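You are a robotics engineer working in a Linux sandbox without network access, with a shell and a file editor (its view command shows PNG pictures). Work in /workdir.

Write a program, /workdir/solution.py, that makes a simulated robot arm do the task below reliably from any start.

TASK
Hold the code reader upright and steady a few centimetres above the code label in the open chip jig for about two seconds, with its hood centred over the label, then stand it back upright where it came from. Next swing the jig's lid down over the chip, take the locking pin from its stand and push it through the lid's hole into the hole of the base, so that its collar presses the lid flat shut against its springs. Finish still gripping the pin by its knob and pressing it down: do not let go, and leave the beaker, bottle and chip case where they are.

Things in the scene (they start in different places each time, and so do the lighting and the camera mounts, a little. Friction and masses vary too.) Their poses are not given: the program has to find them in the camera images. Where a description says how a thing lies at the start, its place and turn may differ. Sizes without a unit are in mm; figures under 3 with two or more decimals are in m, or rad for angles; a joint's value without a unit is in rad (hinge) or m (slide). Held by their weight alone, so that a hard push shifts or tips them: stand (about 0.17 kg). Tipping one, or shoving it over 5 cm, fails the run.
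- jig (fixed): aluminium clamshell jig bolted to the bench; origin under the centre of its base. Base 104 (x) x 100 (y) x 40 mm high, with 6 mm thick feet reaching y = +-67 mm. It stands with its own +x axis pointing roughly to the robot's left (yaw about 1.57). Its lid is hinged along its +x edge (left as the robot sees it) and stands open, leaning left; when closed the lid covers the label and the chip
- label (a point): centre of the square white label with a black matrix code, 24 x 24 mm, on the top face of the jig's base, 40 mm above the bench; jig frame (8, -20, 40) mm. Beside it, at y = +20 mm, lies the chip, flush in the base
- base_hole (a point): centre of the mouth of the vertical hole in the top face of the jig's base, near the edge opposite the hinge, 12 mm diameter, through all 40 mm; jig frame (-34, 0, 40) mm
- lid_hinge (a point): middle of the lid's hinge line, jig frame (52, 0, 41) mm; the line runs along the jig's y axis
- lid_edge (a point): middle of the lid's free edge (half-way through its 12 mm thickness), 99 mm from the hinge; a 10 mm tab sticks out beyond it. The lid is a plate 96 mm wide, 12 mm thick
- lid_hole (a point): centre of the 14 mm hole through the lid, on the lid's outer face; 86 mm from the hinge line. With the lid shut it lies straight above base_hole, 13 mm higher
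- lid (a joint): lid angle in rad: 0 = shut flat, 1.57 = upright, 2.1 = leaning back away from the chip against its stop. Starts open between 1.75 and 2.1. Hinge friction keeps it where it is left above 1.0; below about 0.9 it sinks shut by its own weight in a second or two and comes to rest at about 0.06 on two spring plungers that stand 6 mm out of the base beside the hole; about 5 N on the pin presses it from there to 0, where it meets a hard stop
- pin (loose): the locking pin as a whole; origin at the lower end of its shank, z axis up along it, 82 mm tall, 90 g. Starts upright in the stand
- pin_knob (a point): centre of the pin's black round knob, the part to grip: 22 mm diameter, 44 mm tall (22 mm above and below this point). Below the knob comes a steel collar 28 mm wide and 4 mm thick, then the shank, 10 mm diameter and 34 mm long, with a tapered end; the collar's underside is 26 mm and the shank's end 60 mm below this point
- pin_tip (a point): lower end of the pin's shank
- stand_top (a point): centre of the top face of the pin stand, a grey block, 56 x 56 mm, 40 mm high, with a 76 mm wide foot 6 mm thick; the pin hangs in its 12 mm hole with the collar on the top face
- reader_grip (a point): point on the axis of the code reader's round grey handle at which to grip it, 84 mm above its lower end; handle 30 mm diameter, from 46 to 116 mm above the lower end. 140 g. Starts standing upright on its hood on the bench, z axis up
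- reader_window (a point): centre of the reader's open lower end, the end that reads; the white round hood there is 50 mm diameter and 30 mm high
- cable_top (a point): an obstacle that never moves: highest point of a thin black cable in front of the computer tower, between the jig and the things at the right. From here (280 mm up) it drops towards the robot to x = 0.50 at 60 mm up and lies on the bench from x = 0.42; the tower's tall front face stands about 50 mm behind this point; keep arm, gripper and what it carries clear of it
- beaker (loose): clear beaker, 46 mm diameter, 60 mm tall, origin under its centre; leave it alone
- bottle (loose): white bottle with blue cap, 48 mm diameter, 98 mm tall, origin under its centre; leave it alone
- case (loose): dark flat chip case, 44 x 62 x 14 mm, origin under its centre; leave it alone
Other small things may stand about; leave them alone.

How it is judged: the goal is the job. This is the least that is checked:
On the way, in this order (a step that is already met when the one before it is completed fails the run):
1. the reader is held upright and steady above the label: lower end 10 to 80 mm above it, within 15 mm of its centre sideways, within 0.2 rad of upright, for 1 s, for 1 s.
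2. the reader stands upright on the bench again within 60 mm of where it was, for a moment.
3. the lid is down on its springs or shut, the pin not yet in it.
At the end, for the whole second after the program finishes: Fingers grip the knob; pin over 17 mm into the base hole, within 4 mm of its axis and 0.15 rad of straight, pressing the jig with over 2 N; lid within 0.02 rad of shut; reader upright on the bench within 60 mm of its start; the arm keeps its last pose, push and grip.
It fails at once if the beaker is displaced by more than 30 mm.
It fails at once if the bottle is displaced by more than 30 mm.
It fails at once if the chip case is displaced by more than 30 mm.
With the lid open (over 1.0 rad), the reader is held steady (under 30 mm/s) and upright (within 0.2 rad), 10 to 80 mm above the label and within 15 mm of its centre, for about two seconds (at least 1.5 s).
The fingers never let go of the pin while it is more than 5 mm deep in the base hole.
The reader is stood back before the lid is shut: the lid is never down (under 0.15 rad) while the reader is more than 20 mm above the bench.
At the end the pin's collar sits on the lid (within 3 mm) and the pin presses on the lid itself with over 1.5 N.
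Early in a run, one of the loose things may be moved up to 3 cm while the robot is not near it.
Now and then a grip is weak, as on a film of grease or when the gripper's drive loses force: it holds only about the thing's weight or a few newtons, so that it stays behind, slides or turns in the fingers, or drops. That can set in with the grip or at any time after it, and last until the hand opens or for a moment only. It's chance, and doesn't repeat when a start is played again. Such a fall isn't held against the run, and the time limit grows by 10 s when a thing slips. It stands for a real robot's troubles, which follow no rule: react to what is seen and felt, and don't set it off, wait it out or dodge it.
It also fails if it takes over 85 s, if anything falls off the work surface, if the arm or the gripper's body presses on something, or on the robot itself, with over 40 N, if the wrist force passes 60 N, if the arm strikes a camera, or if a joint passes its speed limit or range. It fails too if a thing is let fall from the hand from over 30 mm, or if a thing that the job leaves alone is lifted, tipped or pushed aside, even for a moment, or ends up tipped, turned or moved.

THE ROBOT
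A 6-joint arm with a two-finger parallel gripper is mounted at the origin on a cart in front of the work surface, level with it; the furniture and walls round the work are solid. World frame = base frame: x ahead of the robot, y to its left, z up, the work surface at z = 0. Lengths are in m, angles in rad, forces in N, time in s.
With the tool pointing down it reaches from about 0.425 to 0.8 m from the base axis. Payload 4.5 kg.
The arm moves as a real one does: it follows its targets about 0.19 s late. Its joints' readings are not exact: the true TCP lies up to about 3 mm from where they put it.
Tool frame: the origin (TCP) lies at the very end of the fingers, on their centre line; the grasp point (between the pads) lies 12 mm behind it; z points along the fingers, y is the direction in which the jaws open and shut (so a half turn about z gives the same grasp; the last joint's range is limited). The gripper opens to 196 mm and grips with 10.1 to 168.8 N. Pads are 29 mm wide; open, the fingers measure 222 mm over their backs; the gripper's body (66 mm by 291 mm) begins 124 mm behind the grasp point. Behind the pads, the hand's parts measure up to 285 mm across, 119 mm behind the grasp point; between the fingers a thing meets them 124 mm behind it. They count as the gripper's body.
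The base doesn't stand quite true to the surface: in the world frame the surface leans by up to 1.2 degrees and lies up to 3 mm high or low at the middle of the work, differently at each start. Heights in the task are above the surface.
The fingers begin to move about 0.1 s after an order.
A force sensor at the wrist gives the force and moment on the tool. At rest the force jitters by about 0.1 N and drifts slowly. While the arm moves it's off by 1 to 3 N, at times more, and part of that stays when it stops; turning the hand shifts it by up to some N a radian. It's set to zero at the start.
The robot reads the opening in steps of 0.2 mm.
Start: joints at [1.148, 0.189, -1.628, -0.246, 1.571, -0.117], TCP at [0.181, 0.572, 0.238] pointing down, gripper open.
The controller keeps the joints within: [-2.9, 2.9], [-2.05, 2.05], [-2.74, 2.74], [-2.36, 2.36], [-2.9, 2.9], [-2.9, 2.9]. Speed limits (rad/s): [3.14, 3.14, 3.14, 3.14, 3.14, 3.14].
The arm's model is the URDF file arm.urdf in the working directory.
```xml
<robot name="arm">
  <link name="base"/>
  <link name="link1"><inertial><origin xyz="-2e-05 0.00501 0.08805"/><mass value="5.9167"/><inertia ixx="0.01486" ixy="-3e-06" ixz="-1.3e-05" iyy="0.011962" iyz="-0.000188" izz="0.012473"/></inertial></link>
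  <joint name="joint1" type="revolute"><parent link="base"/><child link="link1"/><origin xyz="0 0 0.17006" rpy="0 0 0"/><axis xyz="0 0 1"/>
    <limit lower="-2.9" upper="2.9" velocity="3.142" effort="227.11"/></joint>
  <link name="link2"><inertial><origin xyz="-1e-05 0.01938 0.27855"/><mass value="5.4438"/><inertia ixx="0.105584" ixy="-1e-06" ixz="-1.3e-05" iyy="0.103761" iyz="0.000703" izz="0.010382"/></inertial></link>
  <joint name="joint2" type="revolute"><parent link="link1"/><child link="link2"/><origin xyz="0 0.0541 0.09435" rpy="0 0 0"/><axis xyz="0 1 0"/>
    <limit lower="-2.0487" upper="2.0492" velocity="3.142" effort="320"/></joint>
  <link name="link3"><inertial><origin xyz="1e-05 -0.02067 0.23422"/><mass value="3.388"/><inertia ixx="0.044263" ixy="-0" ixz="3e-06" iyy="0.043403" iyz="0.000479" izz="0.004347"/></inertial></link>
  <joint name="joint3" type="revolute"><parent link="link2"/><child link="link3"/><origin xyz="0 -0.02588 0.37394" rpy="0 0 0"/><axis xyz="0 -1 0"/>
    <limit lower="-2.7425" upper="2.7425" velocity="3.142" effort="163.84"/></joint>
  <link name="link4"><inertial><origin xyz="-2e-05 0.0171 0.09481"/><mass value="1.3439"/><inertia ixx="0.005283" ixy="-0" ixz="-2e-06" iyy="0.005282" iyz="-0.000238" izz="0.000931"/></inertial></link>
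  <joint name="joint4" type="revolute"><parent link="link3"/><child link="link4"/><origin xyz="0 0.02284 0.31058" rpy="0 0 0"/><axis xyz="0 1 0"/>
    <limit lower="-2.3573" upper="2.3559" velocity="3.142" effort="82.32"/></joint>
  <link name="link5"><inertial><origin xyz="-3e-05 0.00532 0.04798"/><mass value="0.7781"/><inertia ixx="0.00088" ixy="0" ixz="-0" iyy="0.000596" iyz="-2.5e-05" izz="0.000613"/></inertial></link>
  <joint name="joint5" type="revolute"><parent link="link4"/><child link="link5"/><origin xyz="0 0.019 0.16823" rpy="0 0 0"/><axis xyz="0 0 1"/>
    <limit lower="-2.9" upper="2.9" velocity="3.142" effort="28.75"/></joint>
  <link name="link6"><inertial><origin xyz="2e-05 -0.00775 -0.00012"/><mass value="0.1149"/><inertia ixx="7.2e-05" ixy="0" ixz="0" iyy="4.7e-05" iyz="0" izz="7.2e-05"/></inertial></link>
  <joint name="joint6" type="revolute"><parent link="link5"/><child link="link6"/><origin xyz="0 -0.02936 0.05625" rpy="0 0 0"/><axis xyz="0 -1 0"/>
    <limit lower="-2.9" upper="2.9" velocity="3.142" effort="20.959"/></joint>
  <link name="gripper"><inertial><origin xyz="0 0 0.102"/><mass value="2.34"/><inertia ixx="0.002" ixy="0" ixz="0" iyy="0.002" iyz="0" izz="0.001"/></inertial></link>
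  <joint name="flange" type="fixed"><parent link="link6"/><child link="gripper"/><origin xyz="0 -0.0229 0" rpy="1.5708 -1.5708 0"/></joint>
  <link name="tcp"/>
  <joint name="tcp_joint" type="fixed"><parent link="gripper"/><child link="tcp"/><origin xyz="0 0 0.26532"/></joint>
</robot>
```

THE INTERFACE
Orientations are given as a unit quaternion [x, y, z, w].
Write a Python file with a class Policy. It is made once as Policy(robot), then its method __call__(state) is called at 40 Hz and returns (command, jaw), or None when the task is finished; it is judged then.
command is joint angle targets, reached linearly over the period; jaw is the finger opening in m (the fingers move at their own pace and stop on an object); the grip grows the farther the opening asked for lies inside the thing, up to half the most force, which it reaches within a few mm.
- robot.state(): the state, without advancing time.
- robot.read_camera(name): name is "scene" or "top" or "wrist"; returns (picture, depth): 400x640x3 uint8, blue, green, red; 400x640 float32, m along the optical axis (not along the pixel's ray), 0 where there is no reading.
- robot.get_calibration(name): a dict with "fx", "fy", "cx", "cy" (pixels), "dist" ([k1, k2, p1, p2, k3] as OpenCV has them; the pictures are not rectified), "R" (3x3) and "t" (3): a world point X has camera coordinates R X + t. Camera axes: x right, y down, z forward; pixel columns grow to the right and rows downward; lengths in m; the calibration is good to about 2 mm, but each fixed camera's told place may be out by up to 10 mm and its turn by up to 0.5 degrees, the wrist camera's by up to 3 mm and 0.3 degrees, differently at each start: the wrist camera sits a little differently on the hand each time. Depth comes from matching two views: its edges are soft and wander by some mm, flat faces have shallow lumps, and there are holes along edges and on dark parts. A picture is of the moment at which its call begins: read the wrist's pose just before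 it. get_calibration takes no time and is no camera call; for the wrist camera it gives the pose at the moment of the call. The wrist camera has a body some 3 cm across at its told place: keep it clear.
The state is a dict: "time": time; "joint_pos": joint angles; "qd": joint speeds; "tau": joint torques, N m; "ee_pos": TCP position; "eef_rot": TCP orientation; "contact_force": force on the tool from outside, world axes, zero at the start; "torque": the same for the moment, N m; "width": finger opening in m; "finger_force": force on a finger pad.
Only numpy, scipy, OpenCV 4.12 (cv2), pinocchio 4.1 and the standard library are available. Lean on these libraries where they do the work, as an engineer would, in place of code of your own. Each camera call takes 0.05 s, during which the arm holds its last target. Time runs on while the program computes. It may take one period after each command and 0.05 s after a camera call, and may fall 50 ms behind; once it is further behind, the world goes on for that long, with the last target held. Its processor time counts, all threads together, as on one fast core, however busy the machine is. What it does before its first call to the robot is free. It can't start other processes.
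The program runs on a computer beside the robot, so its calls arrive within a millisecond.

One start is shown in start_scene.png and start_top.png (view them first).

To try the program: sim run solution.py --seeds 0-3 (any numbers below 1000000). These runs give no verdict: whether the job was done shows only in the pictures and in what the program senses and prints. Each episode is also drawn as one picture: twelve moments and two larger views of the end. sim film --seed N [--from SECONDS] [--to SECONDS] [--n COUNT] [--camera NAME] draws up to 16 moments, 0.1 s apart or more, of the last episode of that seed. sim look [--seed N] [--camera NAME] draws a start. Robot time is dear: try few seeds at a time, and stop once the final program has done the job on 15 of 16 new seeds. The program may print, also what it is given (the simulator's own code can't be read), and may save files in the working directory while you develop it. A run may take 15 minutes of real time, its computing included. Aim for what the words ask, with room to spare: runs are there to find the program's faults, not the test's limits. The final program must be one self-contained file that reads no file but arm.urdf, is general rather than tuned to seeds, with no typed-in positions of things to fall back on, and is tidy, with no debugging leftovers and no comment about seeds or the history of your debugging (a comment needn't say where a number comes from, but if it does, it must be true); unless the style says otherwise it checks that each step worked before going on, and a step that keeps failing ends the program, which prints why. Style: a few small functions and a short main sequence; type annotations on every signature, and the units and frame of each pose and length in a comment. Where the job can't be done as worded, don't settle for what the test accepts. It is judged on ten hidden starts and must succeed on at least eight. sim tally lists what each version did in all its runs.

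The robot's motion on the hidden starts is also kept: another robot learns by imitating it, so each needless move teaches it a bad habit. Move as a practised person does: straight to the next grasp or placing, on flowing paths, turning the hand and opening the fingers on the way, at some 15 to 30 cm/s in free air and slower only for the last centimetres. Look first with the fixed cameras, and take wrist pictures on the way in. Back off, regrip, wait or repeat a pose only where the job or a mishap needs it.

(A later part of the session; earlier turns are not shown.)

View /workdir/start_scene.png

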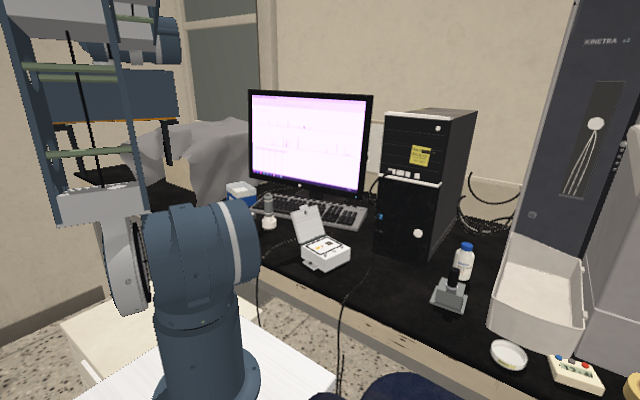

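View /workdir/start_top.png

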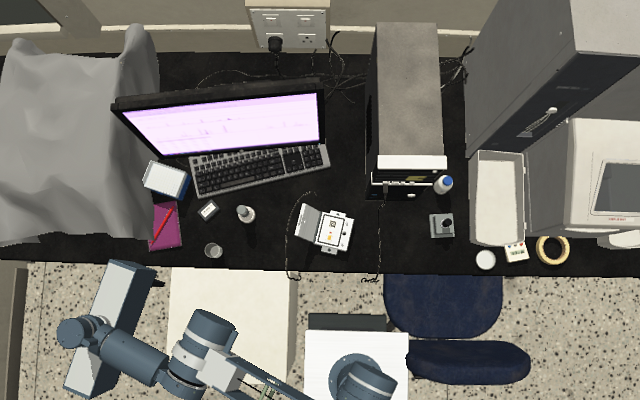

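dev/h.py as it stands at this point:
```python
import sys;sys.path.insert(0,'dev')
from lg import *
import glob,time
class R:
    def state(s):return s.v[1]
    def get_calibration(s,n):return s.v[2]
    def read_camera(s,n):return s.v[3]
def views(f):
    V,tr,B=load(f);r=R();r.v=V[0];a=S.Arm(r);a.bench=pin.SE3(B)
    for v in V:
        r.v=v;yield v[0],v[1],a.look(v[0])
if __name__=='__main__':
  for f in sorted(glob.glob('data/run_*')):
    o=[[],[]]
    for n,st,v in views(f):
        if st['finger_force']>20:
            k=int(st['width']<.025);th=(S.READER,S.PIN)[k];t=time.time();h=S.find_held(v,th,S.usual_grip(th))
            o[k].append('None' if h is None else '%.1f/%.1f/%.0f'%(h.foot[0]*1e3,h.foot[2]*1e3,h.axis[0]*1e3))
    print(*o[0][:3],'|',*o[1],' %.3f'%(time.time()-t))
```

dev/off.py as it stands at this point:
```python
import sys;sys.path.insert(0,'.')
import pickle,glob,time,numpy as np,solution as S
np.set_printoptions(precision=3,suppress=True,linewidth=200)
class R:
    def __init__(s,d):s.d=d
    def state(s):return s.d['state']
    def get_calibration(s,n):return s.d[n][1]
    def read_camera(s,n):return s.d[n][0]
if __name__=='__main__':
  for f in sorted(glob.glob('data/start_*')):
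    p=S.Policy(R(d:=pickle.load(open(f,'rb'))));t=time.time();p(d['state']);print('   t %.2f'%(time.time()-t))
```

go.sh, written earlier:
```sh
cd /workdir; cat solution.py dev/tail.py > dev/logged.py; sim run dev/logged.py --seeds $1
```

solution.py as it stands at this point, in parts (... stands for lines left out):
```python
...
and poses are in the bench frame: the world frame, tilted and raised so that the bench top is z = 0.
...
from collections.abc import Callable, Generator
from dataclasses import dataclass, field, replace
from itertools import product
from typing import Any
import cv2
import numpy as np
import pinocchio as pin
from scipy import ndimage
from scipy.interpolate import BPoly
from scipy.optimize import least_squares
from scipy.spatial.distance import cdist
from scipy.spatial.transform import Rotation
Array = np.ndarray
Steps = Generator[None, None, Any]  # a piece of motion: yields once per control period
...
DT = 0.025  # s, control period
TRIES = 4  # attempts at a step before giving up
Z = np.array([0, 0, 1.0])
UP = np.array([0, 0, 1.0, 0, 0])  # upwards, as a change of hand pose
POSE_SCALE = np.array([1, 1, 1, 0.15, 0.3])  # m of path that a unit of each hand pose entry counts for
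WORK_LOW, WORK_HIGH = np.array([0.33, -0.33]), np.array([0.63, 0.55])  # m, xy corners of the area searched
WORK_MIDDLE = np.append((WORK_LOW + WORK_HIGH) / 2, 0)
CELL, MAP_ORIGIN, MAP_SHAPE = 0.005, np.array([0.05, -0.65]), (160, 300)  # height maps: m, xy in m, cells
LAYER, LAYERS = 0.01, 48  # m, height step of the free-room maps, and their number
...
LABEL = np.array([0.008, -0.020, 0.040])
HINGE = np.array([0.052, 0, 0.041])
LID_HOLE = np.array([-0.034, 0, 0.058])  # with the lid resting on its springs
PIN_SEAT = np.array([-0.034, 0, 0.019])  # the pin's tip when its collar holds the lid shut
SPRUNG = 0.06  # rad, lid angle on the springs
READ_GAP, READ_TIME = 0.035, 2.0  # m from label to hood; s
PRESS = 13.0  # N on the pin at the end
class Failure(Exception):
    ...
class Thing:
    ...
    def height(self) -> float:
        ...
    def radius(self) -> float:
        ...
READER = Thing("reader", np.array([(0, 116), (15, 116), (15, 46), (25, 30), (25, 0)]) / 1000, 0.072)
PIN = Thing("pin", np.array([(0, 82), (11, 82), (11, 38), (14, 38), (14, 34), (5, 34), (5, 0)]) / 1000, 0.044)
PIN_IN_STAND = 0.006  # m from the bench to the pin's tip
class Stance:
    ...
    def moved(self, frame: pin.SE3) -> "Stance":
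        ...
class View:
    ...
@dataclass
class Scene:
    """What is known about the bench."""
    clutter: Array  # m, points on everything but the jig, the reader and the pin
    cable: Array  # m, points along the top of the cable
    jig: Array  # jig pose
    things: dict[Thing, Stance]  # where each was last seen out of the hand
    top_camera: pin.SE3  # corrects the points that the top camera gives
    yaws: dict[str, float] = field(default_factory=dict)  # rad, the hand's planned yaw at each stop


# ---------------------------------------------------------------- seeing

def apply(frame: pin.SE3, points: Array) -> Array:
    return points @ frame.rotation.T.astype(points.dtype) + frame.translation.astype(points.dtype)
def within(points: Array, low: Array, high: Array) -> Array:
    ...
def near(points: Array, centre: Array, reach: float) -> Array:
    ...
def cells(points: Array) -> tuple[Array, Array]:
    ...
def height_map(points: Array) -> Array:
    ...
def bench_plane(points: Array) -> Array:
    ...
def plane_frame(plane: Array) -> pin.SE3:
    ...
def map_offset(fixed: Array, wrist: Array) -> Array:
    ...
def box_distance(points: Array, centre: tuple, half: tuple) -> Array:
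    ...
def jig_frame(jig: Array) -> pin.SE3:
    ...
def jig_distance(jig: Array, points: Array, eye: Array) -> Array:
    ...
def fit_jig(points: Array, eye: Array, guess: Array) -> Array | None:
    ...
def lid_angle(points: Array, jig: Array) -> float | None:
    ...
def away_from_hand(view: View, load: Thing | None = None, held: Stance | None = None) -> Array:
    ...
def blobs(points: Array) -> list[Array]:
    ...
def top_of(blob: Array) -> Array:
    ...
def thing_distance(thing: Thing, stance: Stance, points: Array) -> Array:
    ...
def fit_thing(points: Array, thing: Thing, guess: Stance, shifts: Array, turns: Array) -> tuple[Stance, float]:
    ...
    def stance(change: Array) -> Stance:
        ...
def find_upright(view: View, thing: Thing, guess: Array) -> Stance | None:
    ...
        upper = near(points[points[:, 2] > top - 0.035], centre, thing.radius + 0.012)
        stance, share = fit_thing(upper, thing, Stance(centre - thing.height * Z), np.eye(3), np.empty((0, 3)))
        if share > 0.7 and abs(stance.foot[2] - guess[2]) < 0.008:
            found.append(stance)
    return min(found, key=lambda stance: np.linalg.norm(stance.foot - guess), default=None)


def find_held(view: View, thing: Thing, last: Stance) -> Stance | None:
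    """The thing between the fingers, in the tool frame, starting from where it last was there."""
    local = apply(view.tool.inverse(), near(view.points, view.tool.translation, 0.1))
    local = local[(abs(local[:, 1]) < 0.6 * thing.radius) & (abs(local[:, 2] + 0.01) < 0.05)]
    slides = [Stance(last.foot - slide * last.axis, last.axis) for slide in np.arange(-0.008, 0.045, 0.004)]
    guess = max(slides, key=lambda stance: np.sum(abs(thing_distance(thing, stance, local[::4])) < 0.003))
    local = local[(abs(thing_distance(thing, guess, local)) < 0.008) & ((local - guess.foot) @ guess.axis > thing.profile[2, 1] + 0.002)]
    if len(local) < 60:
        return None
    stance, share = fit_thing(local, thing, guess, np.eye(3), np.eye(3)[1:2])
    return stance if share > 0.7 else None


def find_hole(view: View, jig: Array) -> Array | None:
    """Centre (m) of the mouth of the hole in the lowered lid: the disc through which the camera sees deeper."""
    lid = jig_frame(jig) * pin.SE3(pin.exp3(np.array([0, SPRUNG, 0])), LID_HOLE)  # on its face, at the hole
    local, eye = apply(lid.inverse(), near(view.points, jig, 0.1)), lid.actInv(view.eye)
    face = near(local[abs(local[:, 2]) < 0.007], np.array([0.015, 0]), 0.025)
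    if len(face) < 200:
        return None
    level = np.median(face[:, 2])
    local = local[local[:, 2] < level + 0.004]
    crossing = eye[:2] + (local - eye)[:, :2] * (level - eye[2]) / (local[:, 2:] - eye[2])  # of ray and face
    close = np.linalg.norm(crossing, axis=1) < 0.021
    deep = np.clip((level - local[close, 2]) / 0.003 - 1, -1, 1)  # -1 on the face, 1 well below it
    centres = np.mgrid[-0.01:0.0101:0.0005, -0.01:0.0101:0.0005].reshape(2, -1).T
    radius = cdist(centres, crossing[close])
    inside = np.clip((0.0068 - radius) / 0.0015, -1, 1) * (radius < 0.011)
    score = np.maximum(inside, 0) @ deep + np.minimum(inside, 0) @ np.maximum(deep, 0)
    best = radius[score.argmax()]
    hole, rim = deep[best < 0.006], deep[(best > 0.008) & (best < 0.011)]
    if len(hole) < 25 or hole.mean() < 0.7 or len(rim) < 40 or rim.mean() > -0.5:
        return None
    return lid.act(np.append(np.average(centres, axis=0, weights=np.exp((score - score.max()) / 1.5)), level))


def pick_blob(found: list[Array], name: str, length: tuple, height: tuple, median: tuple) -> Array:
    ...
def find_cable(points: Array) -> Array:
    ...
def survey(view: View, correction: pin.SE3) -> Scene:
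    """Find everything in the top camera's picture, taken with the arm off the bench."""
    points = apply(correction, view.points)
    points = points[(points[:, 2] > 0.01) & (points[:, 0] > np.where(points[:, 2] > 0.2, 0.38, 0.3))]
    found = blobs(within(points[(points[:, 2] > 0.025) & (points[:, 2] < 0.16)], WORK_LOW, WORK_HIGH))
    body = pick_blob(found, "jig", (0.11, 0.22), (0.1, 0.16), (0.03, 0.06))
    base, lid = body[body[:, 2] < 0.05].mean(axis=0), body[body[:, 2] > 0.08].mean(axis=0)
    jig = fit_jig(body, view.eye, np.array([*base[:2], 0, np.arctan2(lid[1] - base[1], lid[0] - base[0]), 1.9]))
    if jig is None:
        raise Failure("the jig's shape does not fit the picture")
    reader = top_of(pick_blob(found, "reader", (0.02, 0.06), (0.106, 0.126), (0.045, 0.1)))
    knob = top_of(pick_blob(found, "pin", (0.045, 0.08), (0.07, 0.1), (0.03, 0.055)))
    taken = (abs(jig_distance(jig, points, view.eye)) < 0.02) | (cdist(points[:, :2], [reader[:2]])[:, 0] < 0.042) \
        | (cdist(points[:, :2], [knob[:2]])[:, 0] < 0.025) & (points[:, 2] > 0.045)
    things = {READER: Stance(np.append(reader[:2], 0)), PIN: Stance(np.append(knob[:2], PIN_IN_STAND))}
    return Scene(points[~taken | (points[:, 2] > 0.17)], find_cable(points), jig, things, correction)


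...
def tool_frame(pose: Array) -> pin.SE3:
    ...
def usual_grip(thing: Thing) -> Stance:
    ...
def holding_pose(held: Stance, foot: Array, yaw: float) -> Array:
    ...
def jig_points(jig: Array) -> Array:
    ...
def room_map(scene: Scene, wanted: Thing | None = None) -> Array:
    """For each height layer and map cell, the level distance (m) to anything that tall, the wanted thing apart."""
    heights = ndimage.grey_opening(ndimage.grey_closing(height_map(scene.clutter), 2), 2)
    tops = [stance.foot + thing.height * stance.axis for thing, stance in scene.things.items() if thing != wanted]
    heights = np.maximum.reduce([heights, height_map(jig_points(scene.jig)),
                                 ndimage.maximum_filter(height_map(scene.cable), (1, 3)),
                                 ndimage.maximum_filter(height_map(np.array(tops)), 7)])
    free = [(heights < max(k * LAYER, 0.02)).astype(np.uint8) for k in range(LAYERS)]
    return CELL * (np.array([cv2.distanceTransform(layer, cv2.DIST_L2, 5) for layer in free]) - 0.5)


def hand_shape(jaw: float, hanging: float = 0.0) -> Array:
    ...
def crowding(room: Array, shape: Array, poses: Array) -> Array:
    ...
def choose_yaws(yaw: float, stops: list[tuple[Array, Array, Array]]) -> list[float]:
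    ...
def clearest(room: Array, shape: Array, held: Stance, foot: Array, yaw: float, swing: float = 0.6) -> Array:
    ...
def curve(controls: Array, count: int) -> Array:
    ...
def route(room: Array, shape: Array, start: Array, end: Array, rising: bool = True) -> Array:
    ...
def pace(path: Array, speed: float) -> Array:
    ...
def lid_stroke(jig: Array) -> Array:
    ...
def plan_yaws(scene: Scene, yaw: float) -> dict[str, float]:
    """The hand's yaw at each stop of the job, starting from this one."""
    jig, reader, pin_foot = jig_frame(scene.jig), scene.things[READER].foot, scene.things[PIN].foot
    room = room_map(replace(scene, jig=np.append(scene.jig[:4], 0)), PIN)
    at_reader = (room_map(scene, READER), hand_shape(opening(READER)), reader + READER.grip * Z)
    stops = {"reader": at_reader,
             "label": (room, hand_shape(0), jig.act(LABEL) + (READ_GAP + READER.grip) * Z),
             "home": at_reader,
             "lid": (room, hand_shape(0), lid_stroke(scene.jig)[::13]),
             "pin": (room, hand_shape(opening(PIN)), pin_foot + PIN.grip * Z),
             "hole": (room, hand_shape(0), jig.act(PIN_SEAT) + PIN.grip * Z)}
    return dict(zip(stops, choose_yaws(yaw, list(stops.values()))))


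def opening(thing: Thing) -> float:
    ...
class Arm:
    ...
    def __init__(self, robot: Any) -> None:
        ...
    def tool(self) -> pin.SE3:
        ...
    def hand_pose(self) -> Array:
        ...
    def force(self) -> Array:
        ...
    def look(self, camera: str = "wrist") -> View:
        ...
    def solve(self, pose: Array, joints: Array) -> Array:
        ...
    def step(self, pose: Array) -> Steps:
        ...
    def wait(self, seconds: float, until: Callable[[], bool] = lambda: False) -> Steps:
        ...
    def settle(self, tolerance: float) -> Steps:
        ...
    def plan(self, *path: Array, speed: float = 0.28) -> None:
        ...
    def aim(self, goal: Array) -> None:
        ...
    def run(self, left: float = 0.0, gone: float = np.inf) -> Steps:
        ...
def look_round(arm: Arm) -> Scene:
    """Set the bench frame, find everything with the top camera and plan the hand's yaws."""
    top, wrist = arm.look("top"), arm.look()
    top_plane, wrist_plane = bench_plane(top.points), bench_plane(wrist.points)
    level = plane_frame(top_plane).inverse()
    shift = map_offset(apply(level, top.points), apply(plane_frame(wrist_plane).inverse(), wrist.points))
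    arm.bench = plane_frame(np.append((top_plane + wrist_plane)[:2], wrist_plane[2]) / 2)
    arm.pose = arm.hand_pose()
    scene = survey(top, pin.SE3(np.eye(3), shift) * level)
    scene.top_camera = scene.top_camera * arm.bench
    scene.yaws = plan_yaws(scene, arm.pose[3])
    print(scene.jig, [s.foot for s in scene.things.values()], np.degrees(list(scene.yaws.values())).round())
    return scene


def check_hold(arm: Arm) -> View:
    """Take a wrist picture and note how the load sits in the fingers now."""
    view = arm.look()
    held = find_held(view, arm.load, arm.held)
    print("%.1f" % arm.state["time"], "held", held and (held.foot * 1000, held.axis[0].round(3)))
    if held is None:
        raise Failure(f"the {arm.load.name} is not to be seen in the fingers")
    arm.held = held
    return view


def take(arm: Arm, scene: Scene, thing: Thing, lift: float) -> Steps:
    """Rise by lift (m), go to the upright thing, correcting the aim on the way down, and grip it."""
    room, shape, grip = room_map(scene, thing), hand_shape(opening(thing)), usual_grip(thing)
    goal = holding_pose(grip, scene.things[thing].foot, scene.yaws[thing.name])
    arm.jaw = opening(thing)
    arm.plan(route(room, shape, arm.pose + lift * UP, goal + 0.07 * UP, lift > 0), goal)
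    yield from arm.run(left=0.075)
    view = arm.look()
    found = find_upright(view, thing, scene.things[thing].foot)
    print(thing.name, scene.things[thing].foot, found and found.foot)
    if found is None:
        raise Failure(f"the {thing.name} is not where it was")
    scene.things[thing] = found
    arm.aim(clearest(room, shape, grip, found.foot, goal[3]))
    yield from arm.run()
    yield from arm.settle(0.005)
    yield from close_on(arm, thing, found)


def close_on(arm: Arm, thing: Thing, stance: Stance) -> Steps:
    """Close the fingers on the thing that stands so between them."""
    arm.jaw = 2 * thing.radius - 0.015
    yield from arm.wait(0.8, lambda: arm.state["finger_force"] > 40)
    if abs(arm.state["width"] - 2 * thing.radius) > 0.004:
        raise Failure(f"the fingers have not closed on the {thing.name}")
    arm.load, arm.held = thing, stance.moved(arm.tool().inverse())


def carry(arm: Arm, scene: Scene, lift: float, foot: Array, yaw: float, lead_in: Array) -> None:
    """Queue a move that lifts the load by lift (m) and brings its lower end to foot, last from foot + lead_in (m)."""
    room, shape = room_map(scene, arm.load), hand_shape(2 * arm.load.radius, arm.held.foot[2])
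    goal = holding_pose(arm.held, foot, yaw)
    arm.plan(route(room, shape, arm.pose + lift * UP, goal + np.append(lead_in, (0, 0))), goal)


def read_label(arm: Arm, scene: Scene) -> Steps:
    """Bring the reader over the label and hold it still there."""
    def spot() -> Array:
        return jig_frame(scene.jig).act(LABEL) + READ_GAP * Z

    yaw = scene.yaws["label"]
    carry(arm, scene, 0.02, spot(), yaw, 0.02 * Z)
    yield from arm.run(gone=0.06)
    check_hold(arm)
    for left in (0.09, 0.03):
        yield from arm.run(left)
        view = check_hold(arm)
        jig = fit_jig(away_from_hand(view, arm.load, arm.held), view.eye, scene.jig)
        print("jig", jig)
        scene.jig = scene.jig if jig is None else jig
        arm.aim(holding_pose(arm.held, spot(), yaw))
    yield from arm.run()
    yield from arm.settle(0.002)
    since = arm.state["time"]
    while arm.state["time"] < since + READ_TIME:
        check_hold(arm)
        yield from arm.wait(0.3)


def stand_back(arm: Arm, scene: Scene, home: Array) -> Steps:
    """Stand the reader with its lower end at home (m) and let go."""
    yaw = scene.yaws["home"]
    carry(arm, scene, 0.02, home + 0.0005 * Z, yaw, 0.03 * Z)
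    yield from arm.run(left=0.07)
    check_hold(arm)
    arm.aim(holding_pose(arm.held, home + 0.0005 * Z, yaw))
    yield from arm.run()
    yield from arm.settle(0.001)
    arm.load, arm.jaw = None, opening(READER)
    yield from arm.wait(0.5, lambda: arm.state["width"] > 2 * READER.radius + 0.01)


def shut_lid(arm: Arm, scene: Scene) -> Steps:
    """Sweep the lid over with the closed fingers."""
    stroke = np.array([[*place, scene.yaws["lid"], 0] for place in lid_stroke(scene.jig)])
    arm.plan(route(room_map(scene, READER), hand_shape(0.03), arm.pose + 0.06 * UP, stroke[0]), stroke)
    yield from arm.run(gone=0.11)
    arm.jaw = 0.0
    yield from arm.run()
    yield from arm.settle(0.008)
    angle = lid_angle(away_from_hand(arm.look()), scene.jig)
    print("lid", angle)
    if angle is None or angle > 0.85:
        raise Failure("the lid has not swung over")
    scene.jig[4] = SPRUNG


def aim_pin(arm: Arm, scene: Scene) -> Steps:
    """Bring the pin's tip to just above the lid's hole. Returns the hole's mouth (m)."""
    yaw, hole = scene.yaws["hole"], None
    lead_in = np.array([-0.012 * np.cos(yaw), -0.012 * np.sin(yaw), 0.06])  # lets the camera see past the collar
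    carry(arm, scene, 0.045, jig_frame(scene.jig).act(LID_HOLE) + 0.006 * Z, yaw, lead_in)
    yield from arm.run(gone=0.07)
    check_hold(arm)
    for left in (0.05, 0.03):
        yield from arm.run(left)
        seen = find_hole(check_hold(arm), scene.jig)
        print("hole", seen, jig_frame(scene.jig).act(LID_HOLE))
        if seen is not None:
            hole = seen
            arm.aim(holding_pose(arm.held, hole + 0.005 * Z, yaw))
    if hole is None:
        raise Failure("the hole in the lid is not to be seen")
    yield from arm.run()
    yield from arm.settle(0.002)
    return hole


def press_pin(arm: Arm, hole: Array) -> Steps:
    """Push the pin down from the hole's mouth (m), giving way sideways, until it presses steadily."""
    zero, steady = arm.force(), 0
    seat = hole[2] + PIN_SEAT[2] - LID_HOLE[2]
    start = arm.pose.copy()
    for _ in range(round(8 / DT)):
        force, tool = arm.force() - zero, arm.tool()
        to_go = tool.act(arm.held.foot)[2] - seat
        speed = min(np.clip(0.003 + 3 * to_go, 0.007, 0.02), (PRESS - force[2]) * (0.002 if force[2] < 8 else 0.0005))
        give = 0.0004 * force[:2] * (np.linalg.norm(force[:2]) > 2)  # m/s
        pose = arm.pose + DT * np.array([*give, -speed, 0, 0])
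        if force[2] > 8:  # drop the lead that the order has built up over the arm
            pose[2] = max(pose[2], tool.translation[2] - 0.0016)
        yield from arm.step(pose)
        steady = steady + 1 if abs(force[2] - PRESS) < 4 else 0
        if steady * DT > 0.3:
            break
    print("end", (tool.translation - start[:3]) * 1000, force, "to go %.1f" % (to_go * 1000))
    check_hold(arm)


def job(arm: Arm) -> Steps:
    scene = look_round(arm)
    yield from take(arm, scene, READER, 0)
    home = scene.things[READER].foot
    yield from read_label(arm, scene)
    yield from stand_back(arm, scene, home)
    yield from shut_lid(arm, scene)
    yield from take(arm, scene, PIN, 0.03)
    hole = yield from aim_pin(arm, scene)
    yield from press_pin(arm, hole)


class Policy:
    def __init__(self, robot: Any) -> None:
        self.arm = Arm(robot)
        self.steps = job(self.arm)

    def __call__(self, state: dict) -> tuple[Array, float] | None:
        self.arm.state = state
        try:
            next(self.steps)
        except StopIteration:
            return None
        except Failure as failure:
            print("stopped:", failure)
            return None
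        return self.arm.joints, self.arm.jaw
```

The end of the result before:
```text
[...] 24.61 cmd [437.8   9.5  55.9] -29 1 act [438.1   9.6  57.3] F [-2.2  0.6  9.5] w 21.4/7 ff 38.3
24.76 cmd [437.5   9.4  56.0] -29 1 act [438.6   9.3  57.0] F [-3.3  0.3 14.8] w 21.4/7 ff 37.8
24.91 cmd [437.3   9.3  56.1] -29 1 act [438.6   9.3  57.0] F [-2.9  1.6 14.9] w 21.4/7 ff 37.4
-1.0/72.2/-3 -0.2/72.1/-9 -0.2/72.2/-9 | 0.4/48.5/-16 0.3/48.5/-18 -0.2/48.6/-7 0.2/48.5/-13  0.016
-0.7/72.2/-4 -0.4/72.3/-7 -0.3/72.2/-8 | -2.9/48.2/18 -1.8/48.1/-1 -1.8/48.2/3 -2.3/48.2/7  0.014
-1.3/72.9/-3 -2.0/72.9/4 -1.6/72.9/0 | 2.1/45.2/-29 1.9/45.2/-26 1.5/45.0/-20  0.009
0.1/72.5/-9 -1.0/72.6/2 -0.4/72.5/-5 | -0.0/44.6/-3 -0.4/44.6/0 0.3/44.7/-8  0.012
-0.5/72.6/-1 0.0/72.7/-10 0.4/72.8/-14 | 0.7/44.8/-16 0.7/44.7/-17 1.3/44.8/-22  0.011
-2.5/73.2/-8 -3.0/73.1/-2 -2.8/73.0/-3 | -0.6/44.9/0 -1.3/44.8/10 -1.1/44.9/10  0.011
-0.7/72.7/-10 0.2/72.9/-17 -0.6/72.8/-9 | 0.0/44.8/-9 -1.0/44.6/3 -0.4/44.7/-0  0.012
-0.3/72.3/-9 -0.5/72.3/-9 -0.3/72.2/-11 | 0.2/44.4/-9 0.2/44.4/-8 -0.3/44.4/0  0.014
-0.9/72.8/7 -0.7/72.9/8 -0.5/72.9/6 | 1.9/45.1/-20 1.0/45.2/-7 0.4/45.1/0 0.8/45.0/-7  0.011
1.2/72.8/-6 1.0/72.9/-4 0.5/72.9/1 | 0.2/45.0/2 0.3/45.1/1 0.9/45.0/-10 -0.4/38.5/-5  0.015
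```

```bash
cd /workdir; python3 - <<'E'
s=open('solution.py').read()
def rep(a,b):
    global s
    assert s.count(a)==1,a
    s=s.replace(a,b)
a=s.index("def find_held");b=s.index("def find_hole")
s=s[:a]+'''def find_held(view: View, thing: Thing, last: Stance) -> Stance | None:
    """The thing between the fingers, in the tool frame, allowing for a slide or a turn since it was last seen."""
    local = apply(view.tool.inverse(), near(view.points, view.tool.translation, 0.1))
    local = local[(abs(local[:, 1]) < 0.6 * thing.radius) & (abs(local[:, 2] + 0.01) < 0.05)]
    pads, sample = np.array([0, 0, -0.012]), local[::max(1, len(local) // 150)]
    guesses = [Stance(pads + turn @ (last.foot - slide * last.axis - pads), turn @ last.axis)
               for turn in (pin.exp3(np.array([0, angle, 0])) for angle in (0, -0.2, 0.2))
               for slide in np.arange(-0.01, 0.045, 0.005)]
    guess = max(guesses, key=lambda stance: np.sum(abs(thing_distance(thing, stance, sample)) < 0.003))
    handle = (local - guess.foot) @ guess.axis > thing.profile[2, 1] + 0.002
    local = local[handle & (abs(thing_distance(thing, guess, local)) < 0.008)]
    if len(local) < 60:
        return None
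    stance, share = fit_thing(local, thing, guess, np.eye(3), np.eye(3)[1:2])
    if np.linalg.norm(stance.axis - last.axis) < 0.05:  # rad; so small a turn is lost in the depth's noise
        middle = thing.height - 0.015
        stance = Stance(stance.foot + middle * (stance.axis - last.axis), last.axis)
    return stance if share > 0.7 else None


'''+s[b:]
rep('''    taken = (abs(jig_distance(jig, points, view.eye)) < 0.02) | (cdist(points[:, :2], [reader[:2]])[:, 0] < 0.042) \\
        | (cdist(points[:, :2], [knob[:2]])[:, 0] < 0.025) & (points[:, 2] > 0.045)
''','''    taken = (abs(jig_distance(jig, points, view.eye)) < 0.02) | (cdist(points[:, :2], [reader[:2], knob[:2]]).min(axis=1) < 0.045)
''')
rep("height_map(np.array(tops)), 7)","height_map(np.array(tops)), 11)")
rep('''    return ((np.maximum(0.035 - gaps, 0) / 0.015) ** 3).max(axis=-1) + 100 * np.maximum(twist - 2.72, 0) \\
        + 30 * np.maximum(0.36 - np.hypot(x, y)[..., 0], 0)
''','''    cramp, body = (np.maximum(0.035 - gaps, 0) / 0.015) ** 3, shape[:, 2] > 0
    return (cramp[..., body].max(axis=-1) + cramp[..., ~body].max(axis=-1) + 100 * np.maximum(twist - 2.72, 0)
            + 30 * np.maximum(0.36 - np.hypot(x, y)[..., 0], 0))
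''')
rep("room = room_map(replace(scene, jig=np.append(scene.jig[:4], 0)), PIN)","room = room_map(replace(scene, jig=scene.jig - UP), PIN)  # the jig, sunk, does not count")
rep('''    top_camera: pin.SE3  # corrects the points that the top camera gives
''','')
rep("jig, things, correction)","jig, things)")
rep("    scene.top_camera = scene.top_camera * arm.bench\n","")
a=s.index("def check_hold");b=s.index("class Policy")
s=s[:a]+'''def check_hold(arm: Arm) -> View:
    """Take a wrist picture and note how the load sits in the fingers now."""
    view = arm.look()
    held = find_held(view, arm.load, arm.held)
    if held is None:
        raise Failure(f"the {arm.load.name} is not to be seen in the fingers")
    if np.linalg.norm(held.foot - arm.held.foot) > 0.0025: print("DBG %.1f" % arm.state["time"], "held", held.foot * 1000, held.axis[0].round(3))
    arm.held = held
    if slide(arm) > arm.load.height - arm.load.grip - 0.016:
        raise Failure(f"the {arm.load.name} is sliding out of the fingers")
    return view


def slide(arm: Arm) -> float:
    """How far (m) the load has slid out of the fingers from its usual grip."""
    return -arm.held.foot @ arm.held.axis - arm.load.grip


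def rise(arm: Arm, clear_of: float) -> Array:
    """The hand pose straight above the present one with the TCP at least this high (m)."""
    return arm.pose + max(clear_of - arm.pose[2], 0) * UP


def take(arm: Arm, scene: Scene, thing: Thing) -> Steps:
    """Go to the upright thing, correcting the aim on the way down, and grip it."""
    room, shape, grip = room_map(scene, thing), hand_shape(opening(thing)), usual_grip(thing)
    foot = scene.things[thing].foot
    goal = clearest(room, shape, grip, foot, scene.yaws[thing.name])
    arm.jaw = opening(thing)
    if np.linalg.norm(goal[:2] - arm.pose[:2]) < 0.01:  # taking it again where it was let go
        goal[3] = arm.pose[3]
        arm.plan(goal, speed=0.15)
    else:
        start = rise(arm, foot[2] + thing.height + 0.025)
        arm.plan(route(room, shape, start, goal + 0.07 * UP, rising=start[2] > arm.pose[2]), goal)
    yield from arm.run(left=0.075)
    view = arm.look()
    found = find_upright(view, thing, foot)
    print("DBG", thing.name, found and (found.foot - foot) * 1000)
    if found is None:
        raise Failure(f"the {thing.name} is not where it was")
    scene.things[thing] = found
    arm.aim(clearest(room, shape, grip, found.foot, goal[3]))
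    yield from arm.run()
    yield from arm.settle(0.005)
    yield from close_on(arm, thing, found)


def close_on(arm: Arm, thing: Thing, stance: Stance) -> Steps:
    """Close the fingers on the thing that stands so between them."""
    arm.jaw = 2 * thing.radius - 0.015
    yield from arm.wait(0.6, lambda: arm.state["finger_force"] > 25)
    if abs(arm.state["width"] - 2 * thing.radius) > 0.004:
        raise Failure(f"the fingers have not closed on the {thing.name}")
    arm.load, arm.held = thing, stance.moved(arm.tool().inverse())


def carry(arm: Arm, scene: Scene, foot: Array, yaw: float, lead_in: Array) -> Steps:
    """Set off to bring the load's lower end to foot, last from foot + lead_in (m), and check that it has come along."""
    room, shape = room_map(scene, arm.load), hand_shape(2 * arm.load.radius, arm.held.foot[2])
    goal = holding_pose(arm.held, foot, yaw)
    above = goal + np.append(lead_in, (0, 0))
    if np.linalg.norm(goal[:2] - arm.pose[:2]) < 0.03:
        arm.plan(rise(arm, above[2]), above, goal, speed=0.15)
        return
    start = rise(arm, scene.things[arm.load].foot[2] + arm.load.grip + 0.05)
    arm.plan(route(room, shape, start, above), goal)
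    yield from arm.run(gone=0.07)
    check_hold(arm)


def push_down(arm: Arm, seat: float, load: float, beyond: float) -> Steps:
    """Lower the held thing, giving way sideways, until it presses steadily with load (N) or its lower end has gone
    beyond (m) below the height seat (m). Returns how far (m) it then is above seat, had it not slid in the fingers."""
    zero, steady = arm.force(), 0
    for _ in range(round(10 / DT)):
        force, tool = arm.force() - zero, arm.tool()
        to_go = tool.act(arm.held.foot)[2] - seat
        steady = steady + 1 if abs(force[2] - load) < 4 else 0
        if steady * DT > 0.3 or to_go < -beyond:
            print("DBG pushed", force, "to go %.1f" % (to_go * 1000))
            return to_go
        speed = min(np.clip(0.003 + 3 * to_go, 0.007, 0.02), (load - force[2]) * (0.002 if force[2] < 8 else 0.0005))
        give = 0.0004 * force[:2] * (np.linalg.norm(force[:2]) > 2)  # m/s
        pose = arm.pose + DT * np.array([*give, -speed, 0, 0])
        if force[2] > 8:  # drop the lead that the order has built up over the arm
            pose[2] = max(pose[2], tool.translation[2] - 0.0016)
        yield from arm.step(pose)
    raise Failure(f"the {arm.load.name} does not come to rest")


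def put_down(arm: Arm, scene: Scene, foot: Array, yaw: float) -> Steps:
    """Stand the load with its lower end at foot (m), the pin in its stand, and let go."""
    thing = arm.load
    entry = foot + (0.04 if thing is PIN else 0.0005) * Z
    yield from carry(arm, scene, entry, yaw, (0.01 if thing is PIN else 0.03) * Z)
    yield from arm.run(left=0.07)
    arm.held = find_held(arm.look(), thing, arm.held) or arm.held
    arm.aim(holding_pose(arm.held, entry, yaw))
    yield from arm.run()
    yield from arm.settle(0.0012)
    if thing is PIN and (yield from push_down(arm, foot[2], PRESS, 0.0)) > 0.01:
        raise Failure("the pin does not go back into its stand")
    scene.things[thing] = Stance(foot)
    arm.load, arm.jaw = None, opening(thing)
    yield from arm.wait(0.5, lambda: arm.state["width"] > 2 * thing.radius + 0.01)


def find_again(arm: Arm, scene: Scene, thing: Thing) -> Steps:
    """Find a thing that was lost: under the hand if it stayed behind, or else from high above the bench."""
    arm.jaw = opening(thing)
    yield from arm.wait(0.4)
    view, foot = arm.look(), scene.things[thing].foot
    label = jig_frame(scene.jig).act(LABEL)
    found = find_upright(view, thing, foot) or find_upright(view, thing, label)
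    if found is None:
        raise Failure("fallen")
    scene.things[thing] = found


def handle(arm: Arm, scene: Scene, thing: Thing, action: Callable[[], Steps]) -> Steps:
    """Do an action with the thing in hand, taking it first, and again after a slip."""
    for _ in range(TRIES):
        try:
            if arm.load is None:
                yield from take(arm, scene, thing)
            return (yield from action())
        except Failure as failure:
            print(f"{arm.state['time']:.1f} s: {failure}")
        if arm.load and slide(arm) > 0.015:
            yield from put_down(arm, scene, scene.things[thing].foot, arm.pose[3])
        elif arm.load is None:
            yield from find_again(arm, scene, thing)
    raise Failure(f"the step with the {thing.name} failed {TRIES} times")


def read_label(arm: Arm, scene: Scene) -> Steps:
    """Bring the reader over the label and hold it still there."""
    def spot() -> Array:
        return jig_frame(scene.jig).act(LABEL) + READ_GAP * Z

    yaw, fitted = scene.yaws["label"], False
    yield from carry(arm, scene, spot(), yaw, 0.02 * Z)
    for left in (0.09, 0.03):
        yield from arm.run(left)
        view = check_hold(arm)
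        jig = fit_jig(away_from_hand(view, READER, arm.held), view.eye, scene.jig)
        print("DBG jig", jig)
        if jig is not None:
            scene.jig, fitted = jig, True
        arm.aim(holding_pose(arm.held, spot(), yaw))
    yield from arm.run()
    yield from arm.settle(0.002)
    if not fitted:
        raise Failure("the jig is not to be seen from the wrist")
    until = arm.state["time"] + READ_TIME
    while arm.state["time"] < until:
        yield from arm.wait(0.2)
        view = check_hold(arm)
        if np.linalg.norm(arm.held.moved(view.tool).foot - spot()) > 0.008:
            raise Failure("the reader has shifted in the fingers")


def shut_lid(arm: Arm, scene: Scene) -> Steps:
    """Sweep the lid over with the closed fingers."""
    for _ in range(TRIES):
        stroke = np.array([[*place, scene.yaws["lid"], 0] for place in lid_stroke(scene.jig)])
        arm.plan(route(room_map(scene, READER), hand_shape(0.03), arm.pose + 0.06 * UP, stroke[0]), stroke)
        yield from arm.run(gone=0.11)
        arm.jaw = 0.0
        yield from arm.run()
        yield from arm.settle(0.008)
        angle = lid_angle(away_from_hand(arm.look()), scene.jig)
        print("DBG lid", angle)
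        if angle is not None and angle < 0.85:
            scene.jig[4] = SPRUNG
            return
    raise Failure("the lid does not swing over")


def lock_lid(arm: Arm, scene: Scene) -> Steps:
    """Bring the pin over the hole in the lid and press it home."""
    yaw, hole = scene.yaws["hole"], None
    lead_in = np.array([-0.012 * np.cos(yaw), -0.012 * np.sin(yaw), 0.06])  # m; lets the camera see past the collar
    yield from carry(arm, scene, jig_frame(scene.jig).act(LID_HOLE) + 0.006 * Z, yaw, lead_in)
    for left in (0.05, 0.03):
        yield from arm.run(left)
        seen = find_hole(check_hold(arm), scene.jig)
        print("DBG hole", seen, jig_frame(scene.jig).act(LID_HOLE), arm.held.foot * 1000)
        hole = hole if seen is None else seen
        if hole is not None:
            arm.aim(holding_pose(arm.held, hole + 0.005 * Z, yaw))
    if hole is None:
        raise Failure("the hole in the lowered lid is not to be seen")
    yield from arm.run()
    yield from arm.settle(0.002)
    seat = hole[2] + PIN_SEAT[2] - LID_HOLE[2]
    yield from push_down(arm, seat, PRESS, 0.04)
    tip = arm.held.moved(check_hold(arm).tool).foot
    print("DBG tip above seat %.1f" % (1000 * (tip[2] - seat)))
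    if tip[2] > seat + 0.003:
        raise Failure("the pin has not gone home")


def job(arm: Arm) -> Steps:
    scene = look_round(arm)
    yield from take(arm, scene, READER)
    home = scene.things[READER].foot
    yield from handle(arm, scene, READER, lambda: read_label(arm, scene))
    yield from handle(arm, scene, READER, lambda: put_down(arm, scene, home, scene.yaws["home"]))
    yield from shut_lid(arm, scene)
    yield from handle(arm, scene, PIN, lambda: lock_lid(arm, scene))


'''+s[b:]
rep("    tip = arm.held.moved(check_hold(arm).tool).foot\n","    tool = check_hold(arm).tool\n    tip = tool.act(arm.held.foot)\n")
open('solution.py','w').write(s)
E
python3 dev/h.py;OMP_NUM_THREADS=1 python3 dev/off.py | grep -v "^   t" | cut -c 30-;  bash dev/go.sh 9-14
```

```text
-1.3/72.2/-0 -1.1/72.1/-0 -1.1/72.2/-0 | -0.7/48.5/-0 -0.9/48.5/-0 -0.7/48.6/-0 -0.7/48.6/-0  0.019
-1.0/72.2/-0 -1.1/72.3/-0 -1.1/72.2/-0 | -1.7/48.2/-0 -1.8/48.1/-0 -1.6/48.2/-0 -1.8/48.2/-0  0.019
-1.6/72.9/-0 -1.6/72.9/-0 -1.6/72.9/-0 | 0.2/45.2/-0 0.2/45.2/-0 0.2/45.0/-0  0.013
-0.8/72.5/-0 -0.8/72.6/-0 -0.9/72.5/-0 | -0.2/44.6/-0 -0.3/44.6/-0 -0.3/44.7/-0  0.015
-0.7/72.6/-0 -0.9/72.7/-0 -1.0/72.8/-0 | -0.4/44.8/-0 -0.4/44.7/-0 -0.2/44.8/-0  0.012
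-3.3/73.2/-0 -3.2/73.1/-0 -3.0/73.2/-0 | -0.6/44.9/-0 -0.7/44.8/-0 -0.5/44.9/-0  0.014
-1.7/72.7/-0 -1.5/72.9/-0 -1.5/72.8/-0 | -0.6/44.8/-0 -0.8/44.6/-0 -0.4/44.7/-0  0.014
-1.3/72.3/-0 -1.4/72.3/-0 -1.4/72.2/-0 | -0.4/44.4/-0 -0.4/44.4/-0 -0.3/44.4/-0  0.015
-0.1/72.8/-0 0.0/72.9/-0 0.1/72.9/-0 | 0.5/45.2/-0 0.5/45.2/-0 0.4/45.1/-0 0.4/45.0/-0  0.014
0.5/72.8/-0 0.6/72.9/-0 0.6/72.9/-0 | 0.3/45.0/-0 0.3/45.1/-0 0.3/45.0/-0 -0.7/38.5/-0  0.016
6] [array([ 0.423, -0.197,  0.   ]), array([0.42 , 0.314, 0.006])] [69. 69. 69. 74. 80. 89.]
 1.962] [array([ 0.534, -0.251,  0.   ]), array([0.419, 0.39 , 0.006])] [-120. -100. -120. -103.  -95.  -86.]
 1.993] [array([ 0.406, -0.152,  0.   ]), array([0.501, 0.376, 0.006])] [57. 63. 57. 66. 74. 83.]
 2.029] [array([ 0.467, -0.125,  0.   ]), array([0.49 , 0.353, 0.006])] [-152.  -92. -152.  -29.   43.  115.]
7] [array([0.383, 0.361, 0.   ]), array([ 0.432, -0.225,  0.006])] [77. 77. 77. 77. 77. 86.]
 2.099] [array([ 0.425, -0.217,  0.   ]), array([0.438, 0.329, 0.006])] [ 72.  95.  72.  92. 100. 112.]
 1.829] [array([0.467, 0.418, 0.   ]), array([ 0.457, -0.217,  0.006])] [ 89.  89.  89.  89.  72. 109.]
5] [array([ 0.447, -0.213,  0.   ]), array([0.433, 0.332, 0.006])] [72. 77. 72. 80. 86. 92.]
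 1.968] [array([0.43 , 0.366, 0.   ]), array([ 0.445, -0.276,  0.006])] [ 92.  92.  92.  92.  92. 106.]
 1.98 ] [array([0.453, 0.357, 0.   ]), array([ 0.476, -0.15 ,  0.006])] [74. 74. 74. 74. 40. 92.]
 2.006] [array([ 0.507, -0.288,  0.   ]), array([0.418, 0.415, 0.006])] [63. 69. 63. 69. 77. 86.]
7] [array([0.428, 0.335, 0.   ]), array([ 0.463, -0.203,  0.006])] [ 97.  97.  95.  95.  63. 115.]
 2.07 ] [array([ 0.475, -0.256,  0.   ]), array([0.514, 0.319, 0.006])] [ 92.  95.  95. 106. 120. 123.]
 2.009] [array([0.486, 0.306, 0.   ]), array([ 0.416, -0.145,  0.006])] [52. 52. 52. 52. 52. 72.]
 1.808] [array([ 0.462, -0.247,  0.   ]), array([0.44 , 0.33 , 0.006])] [ 86.  92.  86.  92. 100. 109.]
 1.848] [array([0.398, 0.449, 0.   ]), array([ 0.447, -0.286,  0.006])] [ 97.  97.  97.  97.  97. 106.]
 1.961] [array([0.491, 0.344, 0.   ]), array([ 0.424, -0.189,  0.006])] [72. 72. 72. 72. 60. 89.]
 1.913] [array([0.456, 0.378, 0.   ]), array([ 0.438, -0.184,  0.006])] [69. 69. 66. 66. 63. 83.]
8] [array([0.531, 0.271, 0.   ]), array([ 0.464, -0.241,  0.006])] [-20. -20. -20. -17. -11. -11.]
2] [array([ 0.397, -0.144,  0.   ]), array([0.455, 0.373, 0.006])] [ 57.  80.  57.  77.  89. 100.]
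 1.802] [array([0.447, 0.304, 0.   ]), array([ 0.42 , -0.228,  0.006])] [77. 77. 77. 77. 77. 80.]
 1.814] [array([0.417, 0.4  , 0.   ]), array([ 0.468, -0.179,  0.006])] [ 89.  89.  86.  83.  52. 109.]
 1.835] [array([0.464, 0.434, 0.   ]), array([ 0.438, -0.167,  0.006])] [ 89.  89.  89.  89.  54. 109.]
2] [array([ 0.434, -0.241,  0.   ]), array([0.483, 0.317, 0.006])] [ 80.  89.  83.  97. 106. 112.]
7] [array([ 0.393, -0.17 ,  0.   ]), array([0.434, 0.367, 0.006])] [-3. -3. -3. -3. -3. -3.]
 2.069] [array([ 0.406, -0.168,  0.   ]), array([0.438, 0.436, 0.006])] [60. 60. 60. 63. 69. 69.]
5] [array([0.403, 0.284, 0.   ]), array([ 0.477, -0.216,  0.006])] [ 86.  86.  86.  86.  69. 117.]
6] [array([ 0.38 , -0.287,  0.   ]), array([0.399, 0.45 , 0.006])] [72. 72. 72. 72. 72. 72.]
seed 9: stopped at 17.98 s: the arm or the gripper's body pressed on something with over 40 N (gripper body/arm wrist3 on pc_tower_c17) (17.98 s, 0.16 s of it while the program computed)
  peaks (forces smoothed over 0.04 s; joint_speed as a share of its limit): {'wrist_N': 39.93, 'joint_speed': 0.28}
  printed:
    [ 0.5041  0.0824 -0.0005  1.8039  1.9832] [array([0.4538, 0.3572, 0.    ]), array([ 0.4768, -0.1498,  0.006 ])] [72. 72. 72. 72. 43. 92.]
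    DBG reader [ 2.7715  3.2617 -0.713 ]
    DBG jig None
    DBG jig [0.4991 0.0802 0.0003 1.7461 2.003 ]
    DBG lid 0.6531740521064937
    DBG pin [ 2.0073  1.8513 -0.6543]
seed 10: ran (28.75 s, 0.2 s of it while the program computed)
  peaks (forces smoothed over 0.04 s; joint_speed as a share of its limit): {'wrist_N': 30.79, 'joint_speed': 0.26}
  printed:
    [ 0.4503  0.0896 -0.0001  1.2767  2.0063] [array([ 0.5066, -0.2876,  0.    ]), array([0.4177, 0.4148, 0.006 ])] [63. 69. 63. 72. 80. 86.]
    DBG reader [-1.4899  1.9116 -0.7447]
    DBG 6.1 held [ 0.7006 -3.0201 71.8892] 0.0
    DBG jig [ 0.4466  0.0939 -0.0002  1.3026  2.0173]
    DBG jig [ 0.4467  0.0924 -0.0002  1.3039  2.0234]
    DBG lid 0.6277874876794558
    DBG pin [-2.2926  6.7914 -1.71  ]
    DBG hole [0.4381 0.0607 0.0576] [0.4377 0.0596 0.0578] [ 0.1839 -2.8285 44.3174]
    DBG hole [0.4382 0.061  0.0575] [0.4377 0.0596 0.0578] [-0.03   -2.708  44.2972]
    DBG pushed [-3.6453 -0.8843 16.694 ] to go -0.2
    DBG tip above seat -0.1
    data/run_6316715848.pkl end 27.4
seed 11: ran (24.59 s, 0.22 s of it while the program computed)
  peaks (forces smoothed over 0.04 s; joint_speed as a share of its limit): {'wrist_N': 24.74, 'joint_speed': 0.3}
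  printed:
    [0.4729 0.0348 0.     1.2171 1.9499] [array([0.428 , 0.3349, 0.    ]), array([ 0.4635, -0.2028,  0.006 ])] [ 97.  97.  95.  92.  63. 115.]
    DBG reader [ 1.4614  5.6728 -3.5771]
    DBG jig [ 0.4743  0.0375 -0.002   1.1954  1.9424]
    DBG jig [ 0.4731  0.0379 -0.0034  1.2095  1.9357]
    DBG lid 0.6210879028721377
    DBG pin [-2.6181  0.4084 -4.9609]
    DBG hole [0.4608 0.0087 0.0542] [0.4611 0.0061 0.0546] [ 0.4807  0.4435 44.9091]
    DBG hole [0.4616 0.0086 0.0541] [0.4611 0.0061 0.0546] [ 0.6121  0.6352 44.8732]
    DBG pushed [-3.1142 -1.0106 14.9957] to go -0.7
    DBG tip above seat -0.7
    data/run_6318636887.pkl end 23.2
seed 12: stopped at 3.72 s: the arm or the gripper's body pressed on something with over 40 N (gripper body/arm wrist3 on pc_tower_c16) (3.72 s, 0.2 s of it while the program computed)
  peaks (forces smoothed over 0.04 s; joint_speed as a share of its limit): {'wrist_N': 54.47, 'joint_speed': 0.36}
  printed:
    [ 0.4885  0.0442 -0.001   1.2901  2.0672] [array([ 0.4751, -0.2556,  0.    ]), array([0.5143, 0.3189, 0.006 ])] [ 92.  95.  95. 100. 120. 120.]
seed 13: ran (27.02 s, 0.15 s of it while the program computed)
  peaks (forces smoothed over 0.04 s; joint_speed as a share of its limit): {'wrist_N': 28.23, 'joint_speed': 0.32}
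  printed:
    [ 0.4472  0.0404 -0.0009  1.3751  1.8009] [array([ 0.4621, -0.2471,  0.    ]), array([0.4404, 0.3308, 0.006 ])] [ 83.  92.  86.  95. 103. 112.]
    DBG reader [ 0.0534  3.5963 -0.4888]
    DBG jig [0.4451 0.0438 0.0006 1.3804 1.7995]
    DBG jig [0.4446 0.0439 0.0004 1.3747 1.7984]
    DBG lid 0.6671652259095588
    DBG pin [ 2.2861  2.1949 -0.2848]
    DBG hole [0.4379 0.0129 0.0582] [0.438  0.0105 0.0584] [-0.1155  0.9573 44.3812]
    DBG hole [0.4383 0.0124 0.0583] [0.438  0.0105 0.0584] [-0.0151  0.7454 44.2505]
    DBG pushed [-3.7871 -1.0842 15.6106] to go -0.1
    DBG tip above seat -0.2
    data/run_6322151612.pkl end 25.7
seed 14: ran (22.52 s, 0.15 s of it while the program computed)
  peaks (forces smoothed over 0.04 s; joint_speed as a share of its limit): {'wrist_N': 27.45, 'joint_speed': 0.31}
  printed:
    [ 0.4409  0.1262 -0.0004  1.8442  2.0051] [array([0.4865, 0.306 , 0.    ]), array([ 0.4161, -0.145 ,  0.006 ])] [52. 52. 52. 52. 52. 72.]
    DBG reader [ 0.396   5.8719 -0.4752]
    DBG jig None
    DBG jig [0.4328 0.128  0.0011 1.7987 1.9853]
    DBG lid 0.6548845537357009
    DBG pin [-6.1351  2.4076 -0.2597]
    DBG hole [0.4417 0.0965 0.0583] [0.4404 0.0949 0.0591] [ 0.1547  0.0122 44.8431]
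    DBG hole [0.4416 0.0963 0.0583] [0.4404 0.0949 0.0591] [ 0.0771 -0.4135 44.9199]
    DBG pushed [-3.9097 -1.2576 16.3708] to go -1.0
    DBG tip above seat -1.0
    data/run_6344684040.pkl end 21.2
seed 9 drawn, picture: /workdir/pics/film_45_9.png
seed 10 drawn, picture: /workdir/pics/film_45_10.png
seed 11 drawn, picture: /workdir/pics/film_45_11.png
seed 12 drawn, picture: /workdir/pics/film_45_12.png
seed 13 drawn, picture: /workdir/pics/film_45_13.png
seed 14 drawn, picture: /workdir/pics/film_45_14.png
6 run
```

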